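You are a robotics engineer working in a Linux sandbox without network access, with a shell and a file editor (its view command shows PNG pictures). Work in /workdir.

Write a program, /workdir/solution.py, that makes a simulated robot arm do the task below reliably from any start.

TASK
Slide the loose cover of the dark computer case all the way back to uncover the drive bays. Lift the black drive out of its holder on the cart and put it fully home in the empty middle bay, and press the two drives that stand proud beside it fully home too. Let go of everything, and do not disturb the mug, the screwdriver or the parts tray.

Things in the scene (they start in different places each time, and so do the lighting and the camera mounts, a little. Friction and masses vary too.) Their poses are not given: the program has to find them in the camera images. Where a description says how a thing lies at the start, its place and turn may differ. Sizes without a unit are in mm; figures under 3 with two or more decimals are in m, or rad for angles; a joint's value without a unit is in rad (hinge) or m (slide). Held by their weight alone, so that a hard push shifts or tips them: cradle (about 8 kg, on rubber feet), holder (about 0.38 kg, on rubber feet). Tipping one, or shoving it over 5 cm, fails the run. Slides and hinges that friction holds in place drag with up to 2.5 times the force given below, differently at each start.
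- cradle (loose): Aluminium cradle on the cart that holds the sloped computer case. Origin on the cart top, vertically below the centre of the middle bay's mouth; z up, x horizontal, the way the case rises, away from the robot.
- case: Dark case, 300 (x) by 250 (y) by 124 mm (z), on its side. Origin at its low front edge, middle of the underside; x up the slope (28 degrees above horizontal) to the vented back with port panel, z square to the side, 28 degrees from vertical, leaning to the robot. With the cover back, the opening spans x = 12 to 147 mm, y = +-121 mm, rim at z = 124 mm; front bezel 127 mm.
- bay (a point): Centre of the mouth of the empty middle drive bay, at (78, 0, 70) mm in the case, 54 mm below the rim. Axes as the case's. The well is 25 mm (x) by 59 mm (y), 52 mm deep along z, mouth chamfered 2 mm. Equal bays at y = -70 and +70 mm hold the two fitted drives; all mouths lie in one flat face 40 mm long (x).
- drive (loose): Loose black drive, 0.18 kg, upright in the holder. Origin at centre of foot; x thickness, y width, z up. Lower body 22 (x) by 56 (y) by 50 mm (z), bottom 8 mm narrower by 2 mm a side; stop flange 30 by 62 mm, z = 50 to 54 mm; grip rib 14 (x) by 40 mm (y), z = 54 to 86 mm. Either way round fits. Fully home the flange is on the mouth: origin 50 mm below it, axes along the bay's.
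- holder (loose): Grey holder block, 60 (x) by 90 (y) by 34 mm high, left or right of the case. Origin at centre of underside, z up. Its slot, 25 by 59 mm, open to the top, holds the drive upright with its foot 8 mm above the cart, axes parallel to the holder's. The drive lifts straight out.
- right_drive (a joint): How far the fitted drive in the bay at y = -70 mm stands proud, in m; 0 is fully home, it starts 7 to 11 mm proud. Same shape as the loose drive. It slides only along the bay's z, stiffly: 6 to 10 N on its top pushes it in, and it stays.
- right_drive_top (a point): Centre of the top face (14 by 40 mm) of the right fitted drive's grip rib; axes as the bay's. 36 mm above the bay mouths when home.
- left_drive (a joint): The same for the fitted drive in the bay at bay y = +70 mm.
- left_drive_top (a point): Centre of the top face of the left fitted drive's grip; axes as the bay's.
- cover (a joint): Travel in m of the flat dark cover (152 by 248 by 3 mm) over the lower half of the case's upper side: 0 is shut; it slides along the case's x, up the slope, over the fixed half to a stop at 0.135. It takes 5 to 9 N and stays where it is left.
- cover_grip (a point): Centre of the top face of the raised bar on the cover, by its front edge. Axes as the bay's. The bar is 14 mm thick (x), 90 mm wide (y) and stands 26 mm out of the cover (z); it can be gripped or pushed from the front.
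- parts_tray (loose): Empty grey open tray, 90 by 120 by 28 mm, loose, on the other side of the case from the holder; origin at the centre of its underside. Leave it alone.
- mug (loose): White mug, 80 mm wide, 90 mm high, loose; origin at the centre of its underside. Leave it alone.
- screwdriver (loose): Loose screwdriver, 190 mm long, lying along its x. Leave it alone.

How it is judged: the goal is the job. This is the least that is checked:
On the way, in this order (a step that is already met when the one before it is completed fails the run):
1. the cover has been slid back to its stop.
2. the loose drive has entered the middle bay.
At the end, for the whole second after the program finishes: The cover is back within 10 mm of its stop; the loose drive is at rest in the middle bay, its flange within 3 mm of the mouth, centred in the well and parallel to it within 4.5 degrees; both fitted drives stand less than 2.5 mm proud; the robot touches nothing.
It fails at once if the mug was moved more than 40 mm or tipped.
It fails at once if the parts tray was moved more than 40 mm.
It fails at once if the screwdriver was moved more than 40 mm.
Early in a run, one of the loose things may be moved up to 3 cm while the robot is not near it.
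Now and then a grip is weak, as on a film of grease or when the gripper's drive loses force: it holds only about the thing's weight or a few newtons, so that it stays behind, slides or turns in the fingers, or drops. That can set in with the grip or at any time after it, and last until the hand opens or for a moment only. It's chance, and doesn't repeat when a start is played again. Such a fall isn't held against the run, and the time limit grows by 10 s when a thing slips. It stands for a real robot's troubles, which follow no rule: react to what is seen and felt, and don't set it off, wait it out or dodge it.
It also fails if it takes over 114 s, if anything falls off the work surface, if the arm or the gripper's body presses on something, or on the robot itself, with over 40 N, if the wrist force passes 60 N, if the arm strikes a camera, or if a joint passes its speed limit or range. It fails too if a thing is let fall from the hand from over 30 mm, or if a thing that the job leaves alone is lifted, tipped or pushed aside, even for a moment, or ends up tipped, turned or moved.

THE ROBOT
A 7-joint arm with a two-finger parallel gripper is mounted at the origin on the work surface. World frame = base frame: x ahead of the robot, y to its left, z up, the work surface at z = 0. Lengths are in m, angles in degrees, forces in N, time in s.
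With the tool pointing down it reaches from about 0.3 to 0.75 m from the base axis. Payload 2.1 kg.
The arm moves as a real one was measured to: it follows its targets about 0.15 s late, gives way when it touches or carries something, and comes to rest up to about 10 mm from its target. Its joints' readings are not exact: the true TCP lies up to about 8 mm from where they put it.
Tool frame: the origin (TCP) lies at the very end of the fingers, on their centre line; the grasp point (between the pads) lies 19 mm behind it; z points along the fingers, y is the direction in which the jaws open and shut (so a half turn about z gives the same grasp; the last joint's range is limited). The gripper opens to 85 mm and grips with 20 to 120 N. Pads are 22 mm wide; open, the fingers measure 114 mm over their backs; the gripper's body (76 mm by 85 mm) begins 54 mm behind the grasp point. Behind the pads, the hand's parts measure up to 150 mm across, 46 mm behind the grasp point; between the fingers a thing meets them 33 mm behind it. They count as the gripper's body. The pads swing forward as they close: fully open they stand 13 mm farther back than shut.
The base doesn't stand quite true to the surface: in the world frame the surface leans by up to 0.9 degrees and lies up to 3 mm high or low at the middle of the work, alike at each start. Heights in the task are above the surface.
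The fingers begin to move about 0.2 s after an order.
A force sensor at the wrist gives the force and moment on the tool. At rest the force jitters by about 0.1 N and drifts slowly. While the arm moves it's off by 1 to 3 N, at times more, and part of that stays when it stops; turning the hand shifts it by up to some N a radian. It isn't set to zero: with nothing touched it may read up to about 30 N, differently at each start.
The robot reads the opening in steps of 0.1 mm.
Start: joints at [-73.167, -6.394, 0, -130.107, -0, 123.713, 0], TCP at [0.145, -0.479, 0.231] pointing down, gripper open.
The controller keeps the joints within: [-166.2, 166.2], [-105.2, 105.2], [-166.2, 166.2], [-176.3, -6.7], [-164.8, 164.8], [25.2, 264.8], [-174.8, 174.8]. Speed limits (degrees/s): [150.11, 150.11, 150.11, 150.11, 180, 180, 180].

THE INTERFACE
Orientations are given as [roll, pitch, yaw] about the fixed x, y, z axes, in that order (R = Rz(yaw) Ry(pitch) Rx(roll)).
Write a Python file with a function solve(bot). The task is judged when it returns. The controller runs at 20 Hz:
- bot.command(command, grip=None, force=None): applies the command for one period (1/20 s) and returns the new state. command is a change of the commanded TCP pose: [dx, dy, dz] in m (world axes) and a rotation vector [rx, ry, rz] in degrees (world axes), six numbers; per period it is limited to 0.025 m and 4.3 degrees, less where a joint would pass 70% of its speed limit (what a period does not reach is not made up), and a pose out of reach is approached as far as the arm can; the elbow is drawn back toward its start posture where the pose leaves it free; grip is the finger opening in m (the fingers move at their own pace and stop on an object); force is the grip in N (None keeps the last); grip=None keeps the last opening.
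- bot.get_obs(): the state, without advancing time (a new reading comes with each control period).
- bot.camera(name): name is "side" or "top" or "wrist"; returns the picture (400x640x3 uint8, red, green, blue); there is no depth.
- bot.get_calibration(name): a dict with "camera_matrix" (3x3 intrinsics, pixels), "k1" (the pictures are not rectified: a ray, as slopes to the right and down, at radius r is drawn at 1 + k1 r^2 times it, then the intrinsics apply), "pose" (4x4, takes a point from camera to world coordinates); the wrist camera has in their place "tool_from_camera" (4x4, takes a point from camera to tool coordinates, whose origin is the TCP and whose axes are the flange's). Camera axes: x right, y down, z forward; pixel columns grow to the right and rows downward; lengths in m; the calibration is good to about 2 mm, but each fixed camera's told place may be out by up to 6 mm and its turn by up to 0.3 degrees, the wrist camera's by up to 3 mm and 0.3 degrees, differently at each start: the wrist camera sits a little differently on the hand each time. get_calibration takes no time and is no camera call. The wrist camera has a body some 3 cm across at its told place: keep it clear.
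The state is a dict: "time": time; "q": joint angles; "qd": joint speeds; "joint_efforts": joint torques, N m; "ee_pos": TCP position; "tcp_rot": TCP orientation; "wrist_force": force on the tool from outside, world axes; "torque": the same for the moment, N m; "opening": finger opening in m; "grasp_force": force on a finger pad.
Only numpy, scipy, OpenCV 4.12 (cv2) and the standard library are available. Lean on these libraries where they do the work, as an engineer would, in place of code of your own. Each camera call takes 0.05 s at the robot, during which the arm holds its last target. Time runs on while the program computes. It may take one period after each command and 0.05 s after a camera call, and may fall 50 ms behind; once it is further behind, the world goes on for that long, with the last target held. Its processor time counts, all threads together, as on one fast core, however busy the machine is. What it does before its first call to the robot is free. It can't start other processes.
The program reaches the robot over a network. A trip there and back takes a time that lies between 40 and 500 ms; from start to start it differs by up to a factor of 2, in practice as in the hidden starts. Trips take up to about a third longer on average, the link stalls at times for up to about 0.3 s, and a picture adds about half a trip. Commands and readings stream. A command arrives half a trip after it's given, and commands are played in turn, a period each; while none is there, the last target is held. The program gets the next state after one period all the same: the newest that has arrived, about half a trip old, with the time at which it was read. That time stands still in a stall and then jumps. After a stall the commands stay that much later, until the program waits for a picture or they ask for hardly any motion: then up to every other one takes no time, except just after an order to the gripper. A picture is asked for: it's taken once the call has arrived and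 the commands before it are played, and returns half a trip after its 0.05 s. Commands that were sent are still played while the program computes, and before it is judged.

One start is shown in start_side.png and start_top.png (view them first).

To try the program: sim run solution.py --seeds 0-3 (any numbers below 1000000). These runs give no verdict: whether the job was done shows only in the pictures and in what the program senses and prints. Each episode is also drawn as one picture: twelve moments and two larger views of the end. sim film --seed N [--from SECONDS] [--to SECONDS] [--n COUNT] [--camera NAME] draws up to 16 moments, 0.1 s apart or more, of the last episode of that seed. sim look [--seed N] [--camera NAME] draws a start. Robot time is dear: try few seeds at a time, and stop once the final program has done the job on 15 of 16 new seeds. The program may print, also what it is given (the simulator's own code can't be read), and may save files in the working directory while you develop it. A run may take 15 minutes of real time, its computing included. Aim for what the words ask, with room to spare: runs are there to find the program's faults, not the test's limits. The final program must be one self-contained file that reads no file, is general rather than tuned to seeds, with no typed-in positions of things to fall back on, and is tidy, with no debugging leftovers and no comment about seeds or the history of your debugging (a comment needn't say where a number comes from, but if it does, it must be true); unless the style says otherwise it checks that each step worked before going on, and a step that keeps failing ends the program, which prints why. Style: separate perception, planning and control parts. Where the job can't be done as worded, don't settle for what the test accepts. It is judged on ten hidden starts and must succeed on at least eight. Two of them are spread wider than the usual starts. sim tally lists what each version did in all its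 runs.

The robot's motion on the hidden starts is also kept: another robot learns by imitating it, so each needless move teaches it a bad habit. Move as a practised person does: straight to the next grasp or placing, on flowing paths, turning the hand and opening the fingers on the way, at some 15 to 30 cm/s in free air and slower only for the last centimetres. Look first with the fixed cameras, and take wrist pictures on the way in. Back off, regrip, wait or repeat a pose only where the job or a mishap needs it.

View /workdir/start_side.png

View /workdir/start_top.png

```bash
cd /workdir; ls -la; sim --help; sim run --help; sim look --help; sim film --help; nproc; python3 -V
```

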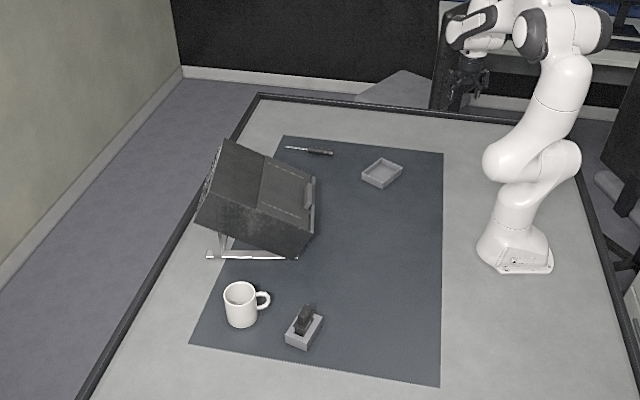

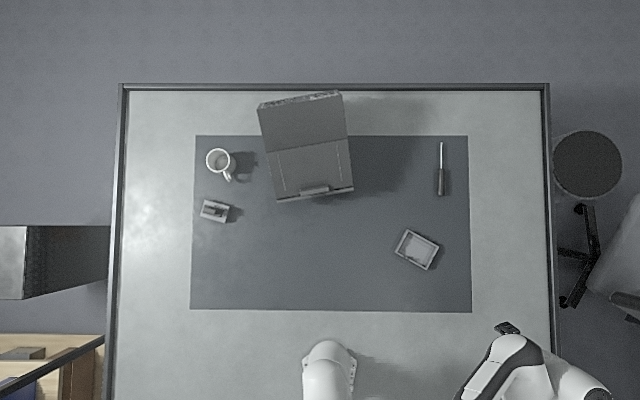

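```text
total 676
drwxr-xr-x  3 agent agent   4096 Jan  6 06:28 .
drwxr-xr-x 23 root  root    4096 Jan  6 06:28 ..
drwxr-xr-x  2 agent agent   4096 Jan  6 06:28 pics
-rw-r--r--  1 agent agent 343736 Jan  1  1970 start_side.png
-rw-r--r--  1 agent agent 333284 Jan  1  1970 start_top.png
usage: sim [-h] {run,look,film,tally} ...

positional arguments:
  {run,look,film,tally}

options:
  -h, --help            show this help message and exit
usage: sim run [-h] [--seeds SEEDS] [--film] program

positional arguments:
  program

options:
  -h, --help     show this help message and exit
  --seeds SEEDS
  --film
usage: sim look [-h] [--seed SEED] [--camera CAMERA]

options:
  -h, --help       show this help message and exit
  --seed SEED
  --camera CAMERA
usage: sim film [-h] [--seed SEED] [--from START] [--to STOP] [--n N]
                [--camera CAMERA]

options:
  -h, --help       show this help message and exit
  --seed SEED
  --from START
  --to STOP
  --n N
  --camera CAMERA
4
Python 3.13.15
```

```bash
cd /workdir; mkdir -p data; cat > grab.py <<'E'
import numpy as np, cv2, pickle, time, os, hashlib
def solve(bot):
    d={}
    d['obs']=bot.get_obs()
    for c in ['top','side','wrist']:
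        d[c]=bot.camera(c); d[c+'_cal']=bot.get_calibration(c)
        print(c,bot.get_obs()['time'])
    n=len(os.listdir('data'))
    h=hashlib.md5(d['top'].tobytes()).hexdigest()[:6]
    pickle.dump(d,open(f'data/s_{h}.pkl','wb'))
    print(h)
    print(d['obs'])
    for c in ['top','side','wrist']: print(d[c+'_cal'])
E
time sim run grab.py --seeds 0-1; ls pics data; sim tally; python3 -c "import matplotlib"; pip list 2>/dev/null
```

```bash
cd /workdir; time sim look --seed 2; ls -la pics
```

```text
seed 0: ran (2.44 s)
  peaks (forces smoothed over 0.04 s; joint_speed as a share of its limit): {'wrist_N': 0.06, 'joint_speed': 0.0}
  printed:
    top 0.25
    side 0.6083
    wrist 1.0417
    67c108
    {'time': 0.0, 'q': array([-7.31681168e+01, -6.43732184e+00,  2.69223417e-03, -1.30161135e+02,
           -1.28922236e-05,  1.23703006e+02,  2.63181613e-03]), 'qd': array([-0.0880459 , -0.10399289, -0.07229501, -0.08390977,  0.02568553,
            0.19175263,  0.20564077]), 'joint_efforts': array([ 7.73418977e-02, -2.70160578e+01,  1.62382846e-02,  2.28262207e+01,
            6.56439660e-01,  2.40177581e+00, -1.24097920e-02]), 'ee_pos': array([ 0.14469811, -0.47822261,  0.23124947]), 'tcp_rot': array([ 1.79999686e+02,  2.08070015e-02, -7.31680663e+01]), 'wrist_force': array([  3.76388222,   7.31843508, -12.26375294]), 'torque': array([ 0.23724577, -0.00833993,  0.06579868]), 'grasp_force': 0.0, 'opening': 0.085386}
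    {'camera_matrix': array([[360.16243148,   0.        , 315.03260652],
           [  0.        , 360.16243148, 197.9744487 ],
           [  0.        ,   0.        ,   1.        ]]), 'k1': 0.009439114661745964, 'pose': array([[-0.00734558, -0.9953162 ,  0.09639345,  0.45846867],
           [-0.99988062,  0.00600027, -0.01423889,  0.04147733],
           [ 0.01359381, -0.09648653, -0.99524146,  1.26209598],
           [ 0.        ,  0.        ,  0.        ,  1.        ]])}
    {'camera_matrix': array([[512.25124062,   0.        , 317.27152205],
           [  0.        , 512.25124062, 204.04822777],
           [  0.        ,   0.        ,   1.        ]]), 'k1': -0.05479963257281974, 'pose': array([[-0.97788733, -0.14222863,  0.15332117,  0.34021315],
           [-0.20833967,  0.5987563 , -0.77335986,  1.17764892],
           [ 0.01819189, -0.78820169, -0.61514807,  1.0376986 ],
           [ 0.        ,  0.        ,  0.        ,  1.        ]])}
    {'camera_matrix': array([[367.0295292 ,   0.        , 315.14790842],
           [  0.        , 367.0295292 , 198.53877706],
           [  0.        ,   0.        ,   1.        ]]), 'k1': -0.006183096752263195, 'tool_from_camera': array([[-6.35672143e-04,  9.47466318e-01,  3.19854924e-01,
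            -8.28942194e-02],
           [-9.99999641e-01, -4.23185525e-04, -7.33826076e-04,
             1.72788194e-02],
           [-5.59917516e-04, -3.19855276e-01,  9.47466247e-01,
            -1.42849677e-01],
           [ 0.00000000e+00,  0.00000000e+00,  0.00000000e+00,
             1.00000000e+00]])}
seed 1: ran (2.74 s)
  peaks (forces smoothed over 0.04 s; joint_speed as a share of its limit): {'wrist_N': 0.06, 'joint_speed': 0.0}
  printed:
    top 0.3583
    side 0.775
    wrist 1.2167
    02418c
    {'time': 0.0, 'q': array([-7.31664169e+01, -6.43576403e+00,  3.21675677e-04, -1.30162827e+02,
            4.67287752e-04,  1.23707503e+02, -7.28014238e-04]), 'qd': array([-0.07414698, -0.06869462,  0.10904331, -0.00168448,  0.03761645,
            0.11960642,  0.23287127]), 'joint_efforts': array([ 7.97976775e-02, -2.69977845e+01,  2.50229424e-02,  2.28479731e+01,
            6.72717314e-01,  2.40879405e+00, -1.26959033e-02]), 'ee_pos': array([ 0.1446965 , -0.47823008,  0.2312294 ]), 'tcp_rot': array([-1.79999647e+02,  1.95606725e-02, -7.31656286e+01]), 'wrist_force': array([ 1.11311328, -6.91680617, -3.16075375]), 'torque': array([ 0.01912982, -0.01347377,  0.01876481]), 'grasp_force': 0.0, 'opening': 0.085386}
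    {'camera_matrix': array([[360.16243148,   0.        , 315.03260652],
           [  0.        , 360.16243148, 197.9744487 ],
           [  0.        ,   0.        ,   1.        ]]), 'k1': 0.009439114661745964, 'pose': array([[-0.02042837, -0.99427209,  0.104908  ,  0.44007246],
           [-0.99974281,  0.01928095, -0.01194003,  0.05198165],
           [ 0.00984891, -0.10512494, -0.99441025,  1.28368655],
           [ 0.        ,  0.        ,  0.        ,  1.        ]])}
    {'camera_matrix': array([[512.25124062,   0.        , 317.27152205],
           [  0.        , 512.25124062, 204.04822777],
           [  0.        ,   0.        ,   1.        ]]), 'k1': -0.05479963257281974, 'pose': array([[-0.98357296, -0.09961597,  0.15053537,  0.33942055],
           [-0.17987834,  0.61064918, -0.77120124,  1.19249495],
           [-0.01510034, -0.78561074, -0.61853678,  1.05302169],
           [ 0.        ,  0.        ,  0.        ,  1.        ]])}
    {'camera_matrix': array([[367.0295292 ,   0.        , 315.14790842],
           [  0.        , 367.0295292 , 198.53877706],
           [  0.        ,   0.        ,   1.        ]]), 'k1': -0.006183096752263195, 'tool_from_camera': array([[-6.35672143e-04,  9.47466318e-01,  3.19854924e-01,
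            -8.28941710e-02],
           [-9.99999641e-01, -4.23185525e-04, -7.33826076e-04,
             1.72779716e-02],
           [-5.59917516e-04, -3.19855276e-01,  9.47466247e-01,
            -1.42850185e-01],
           [ 0.00000000e+00,  0.00000000e+00,  0.00000000e+00,
             1.00000000e+00]])}
2 run
data:
s_02418c.pkl
s_67c108.pkl

pics:
version 1, grab.py: 2 runs, on seeds 0-1; peak wrist force 0 N, highest fall 0 mm, largest shift of a thing to be left alone 0 mm
The program as it stands hasn't run.

real	0m6.682s
user	0m0.041s
sys	0m0.008s
Traceback (most recent call last):
  File "<string>", line 1, in <module>
    import matplotlib
ModuleNotFoundError: No module named 'matplotlib'
```

```text
picture: /workdir/pics/look_1.png
total 340
drwxr-xr-x 2 agent agent   4096 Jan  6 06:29 .
drwxr-xr-x 4 agent agent   4096 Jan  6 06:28 ..
-rw-r--r-- 1 agent agent 337200 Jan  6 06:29 look_1.png

real	0m2.697s
user	0m0.026s
sys	0m0.009s
```

```bash
cd /workdir; sed -i '/print(d\[/d; /for c in.*print/d; /print(c,/d' grab.py; sim run grab.py --seeds 2-13 > grab.log; python3 - <<'E'
import re,os
t=open('grab.log').read()
os.rename('data/s_67c108.pkl','data/s0.pkl');os.rename('data/s_02418c.pkl','data/s1.pkl')
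for s,h in re.findall(r'seed (\d+):.*?printed:\s+(\w{6})',t,re.S): os.rename(f'data/s_{h}.pkl',f'data/s{s}.pkl')
import pickle,cv2,numpy as np
for c,crop in [('top',(slice(50,350),slice(140,540))),('side',(slice(80,400),slice(100,520)))]:
    ims=[pickle.load(open(f'data/s{i}.pkl','rb'))[c][crop][...,::-1] for i in range(12)]
    cv2.imwrite(f'm_{c}.png',np.vstack([np.hstack(ims[i*4:i*4+4]) for i in range(3)]))
E
ls data
```

View /workdir/m_top.png

View /workdir/m_side.png

```text
s0.pkl
s1.pkl
s10.pkl
s11.pkl
s12.pkl
s13.pkl
s2.pkl
s3.pkl
s4.pkl
s5.pkl
s6.pkl
s7.pkl
s8.pkl
s9.pkl
```

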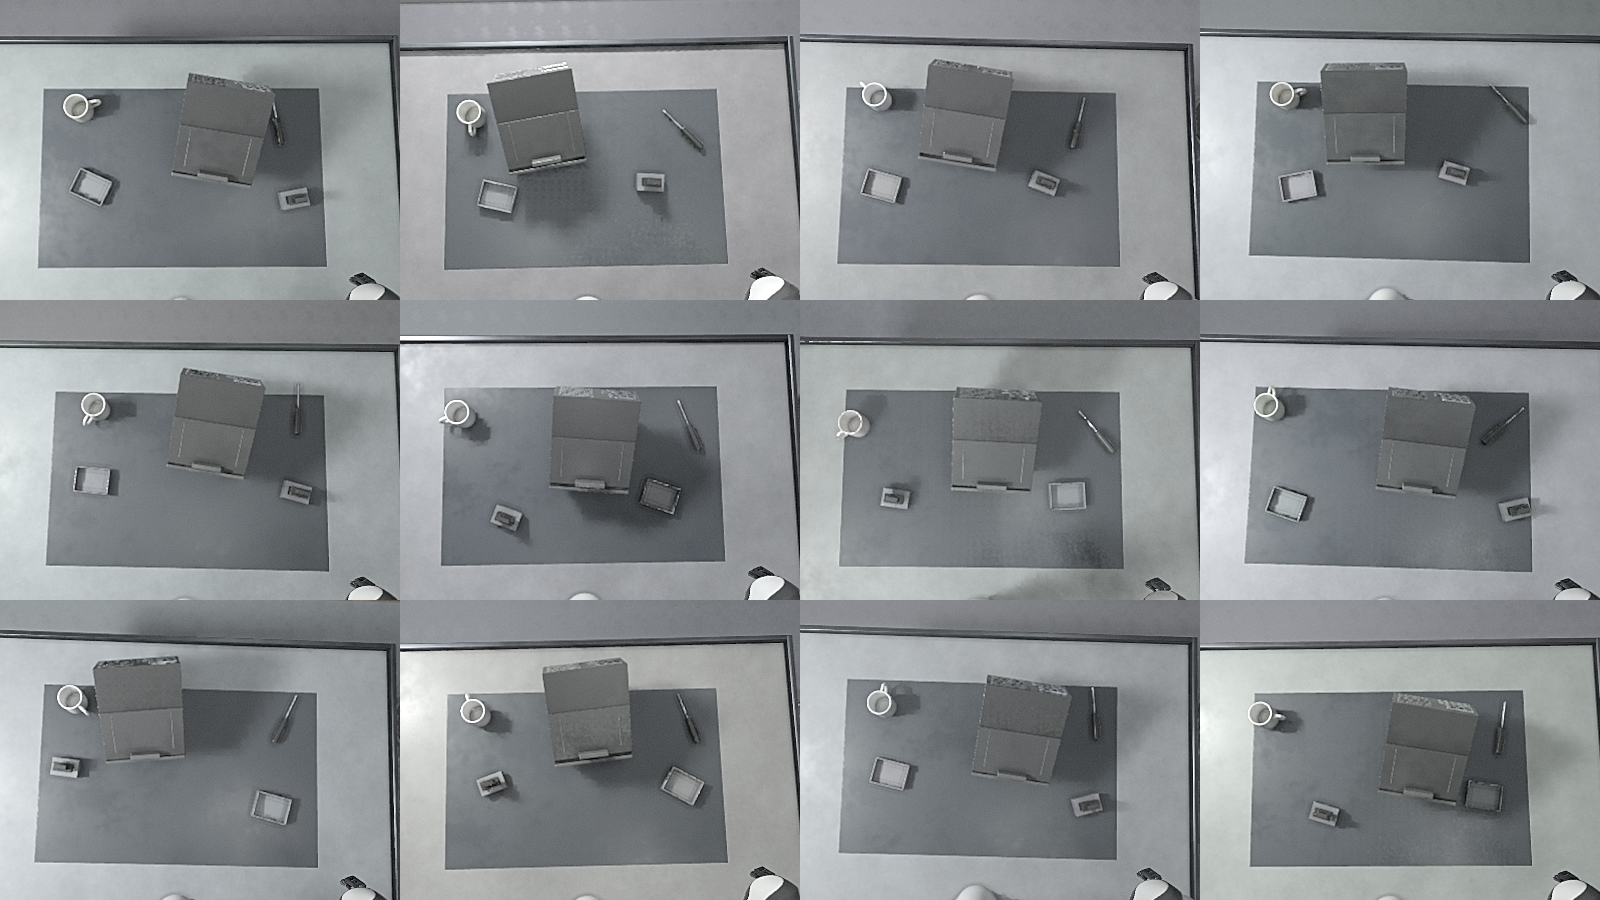

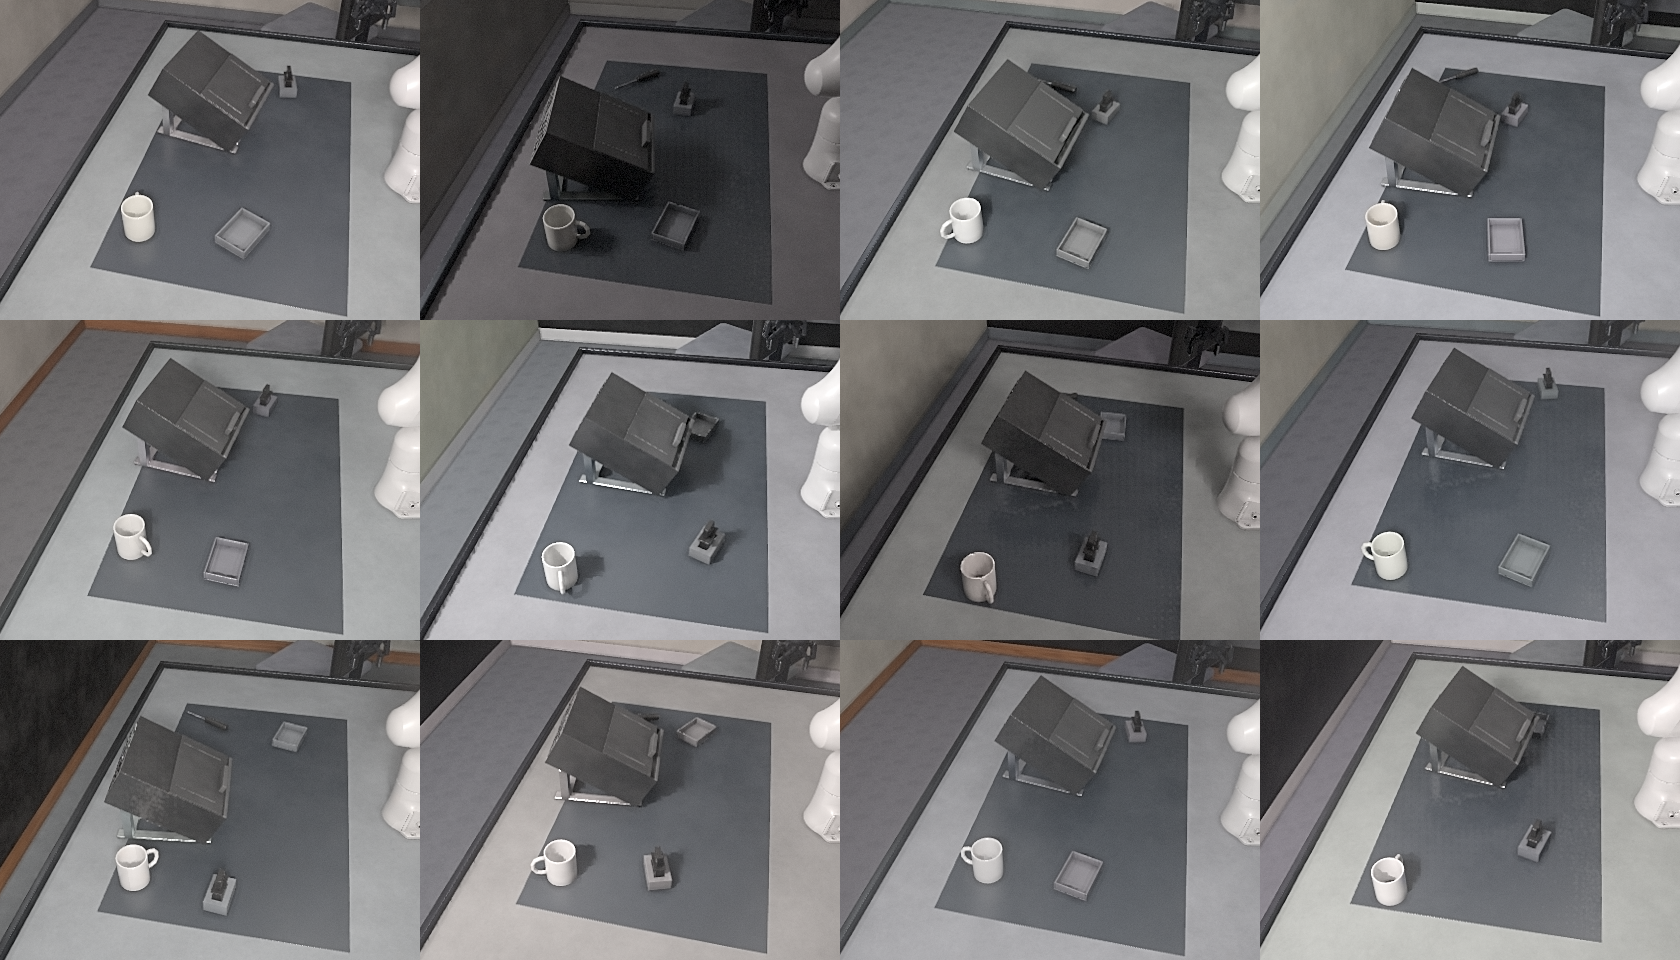

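```bash
cd /workdir; python3 - <<'E'
import pickle,cv2,numpy as np
d=pickle.load(open('data/s2.pkl','rb'))
a=cv2.resize(d['top'][50:260,240:440,::-1],None,fx=4,fy=4,interpolation=cv2.INTER_CUBIC)
b=cv2.resize(d['side'][110:320,190:400,::-1],None,fx=4,fy=4,interpolation=cv2.INTER_CUBIC)
cv2.imwrite('z.png',np.hstack([a,b]))
cv2.imwrite('w.png',d['wrist'][...,::-1])
E
```

View /workdir/z.png

View /workdir/w.png

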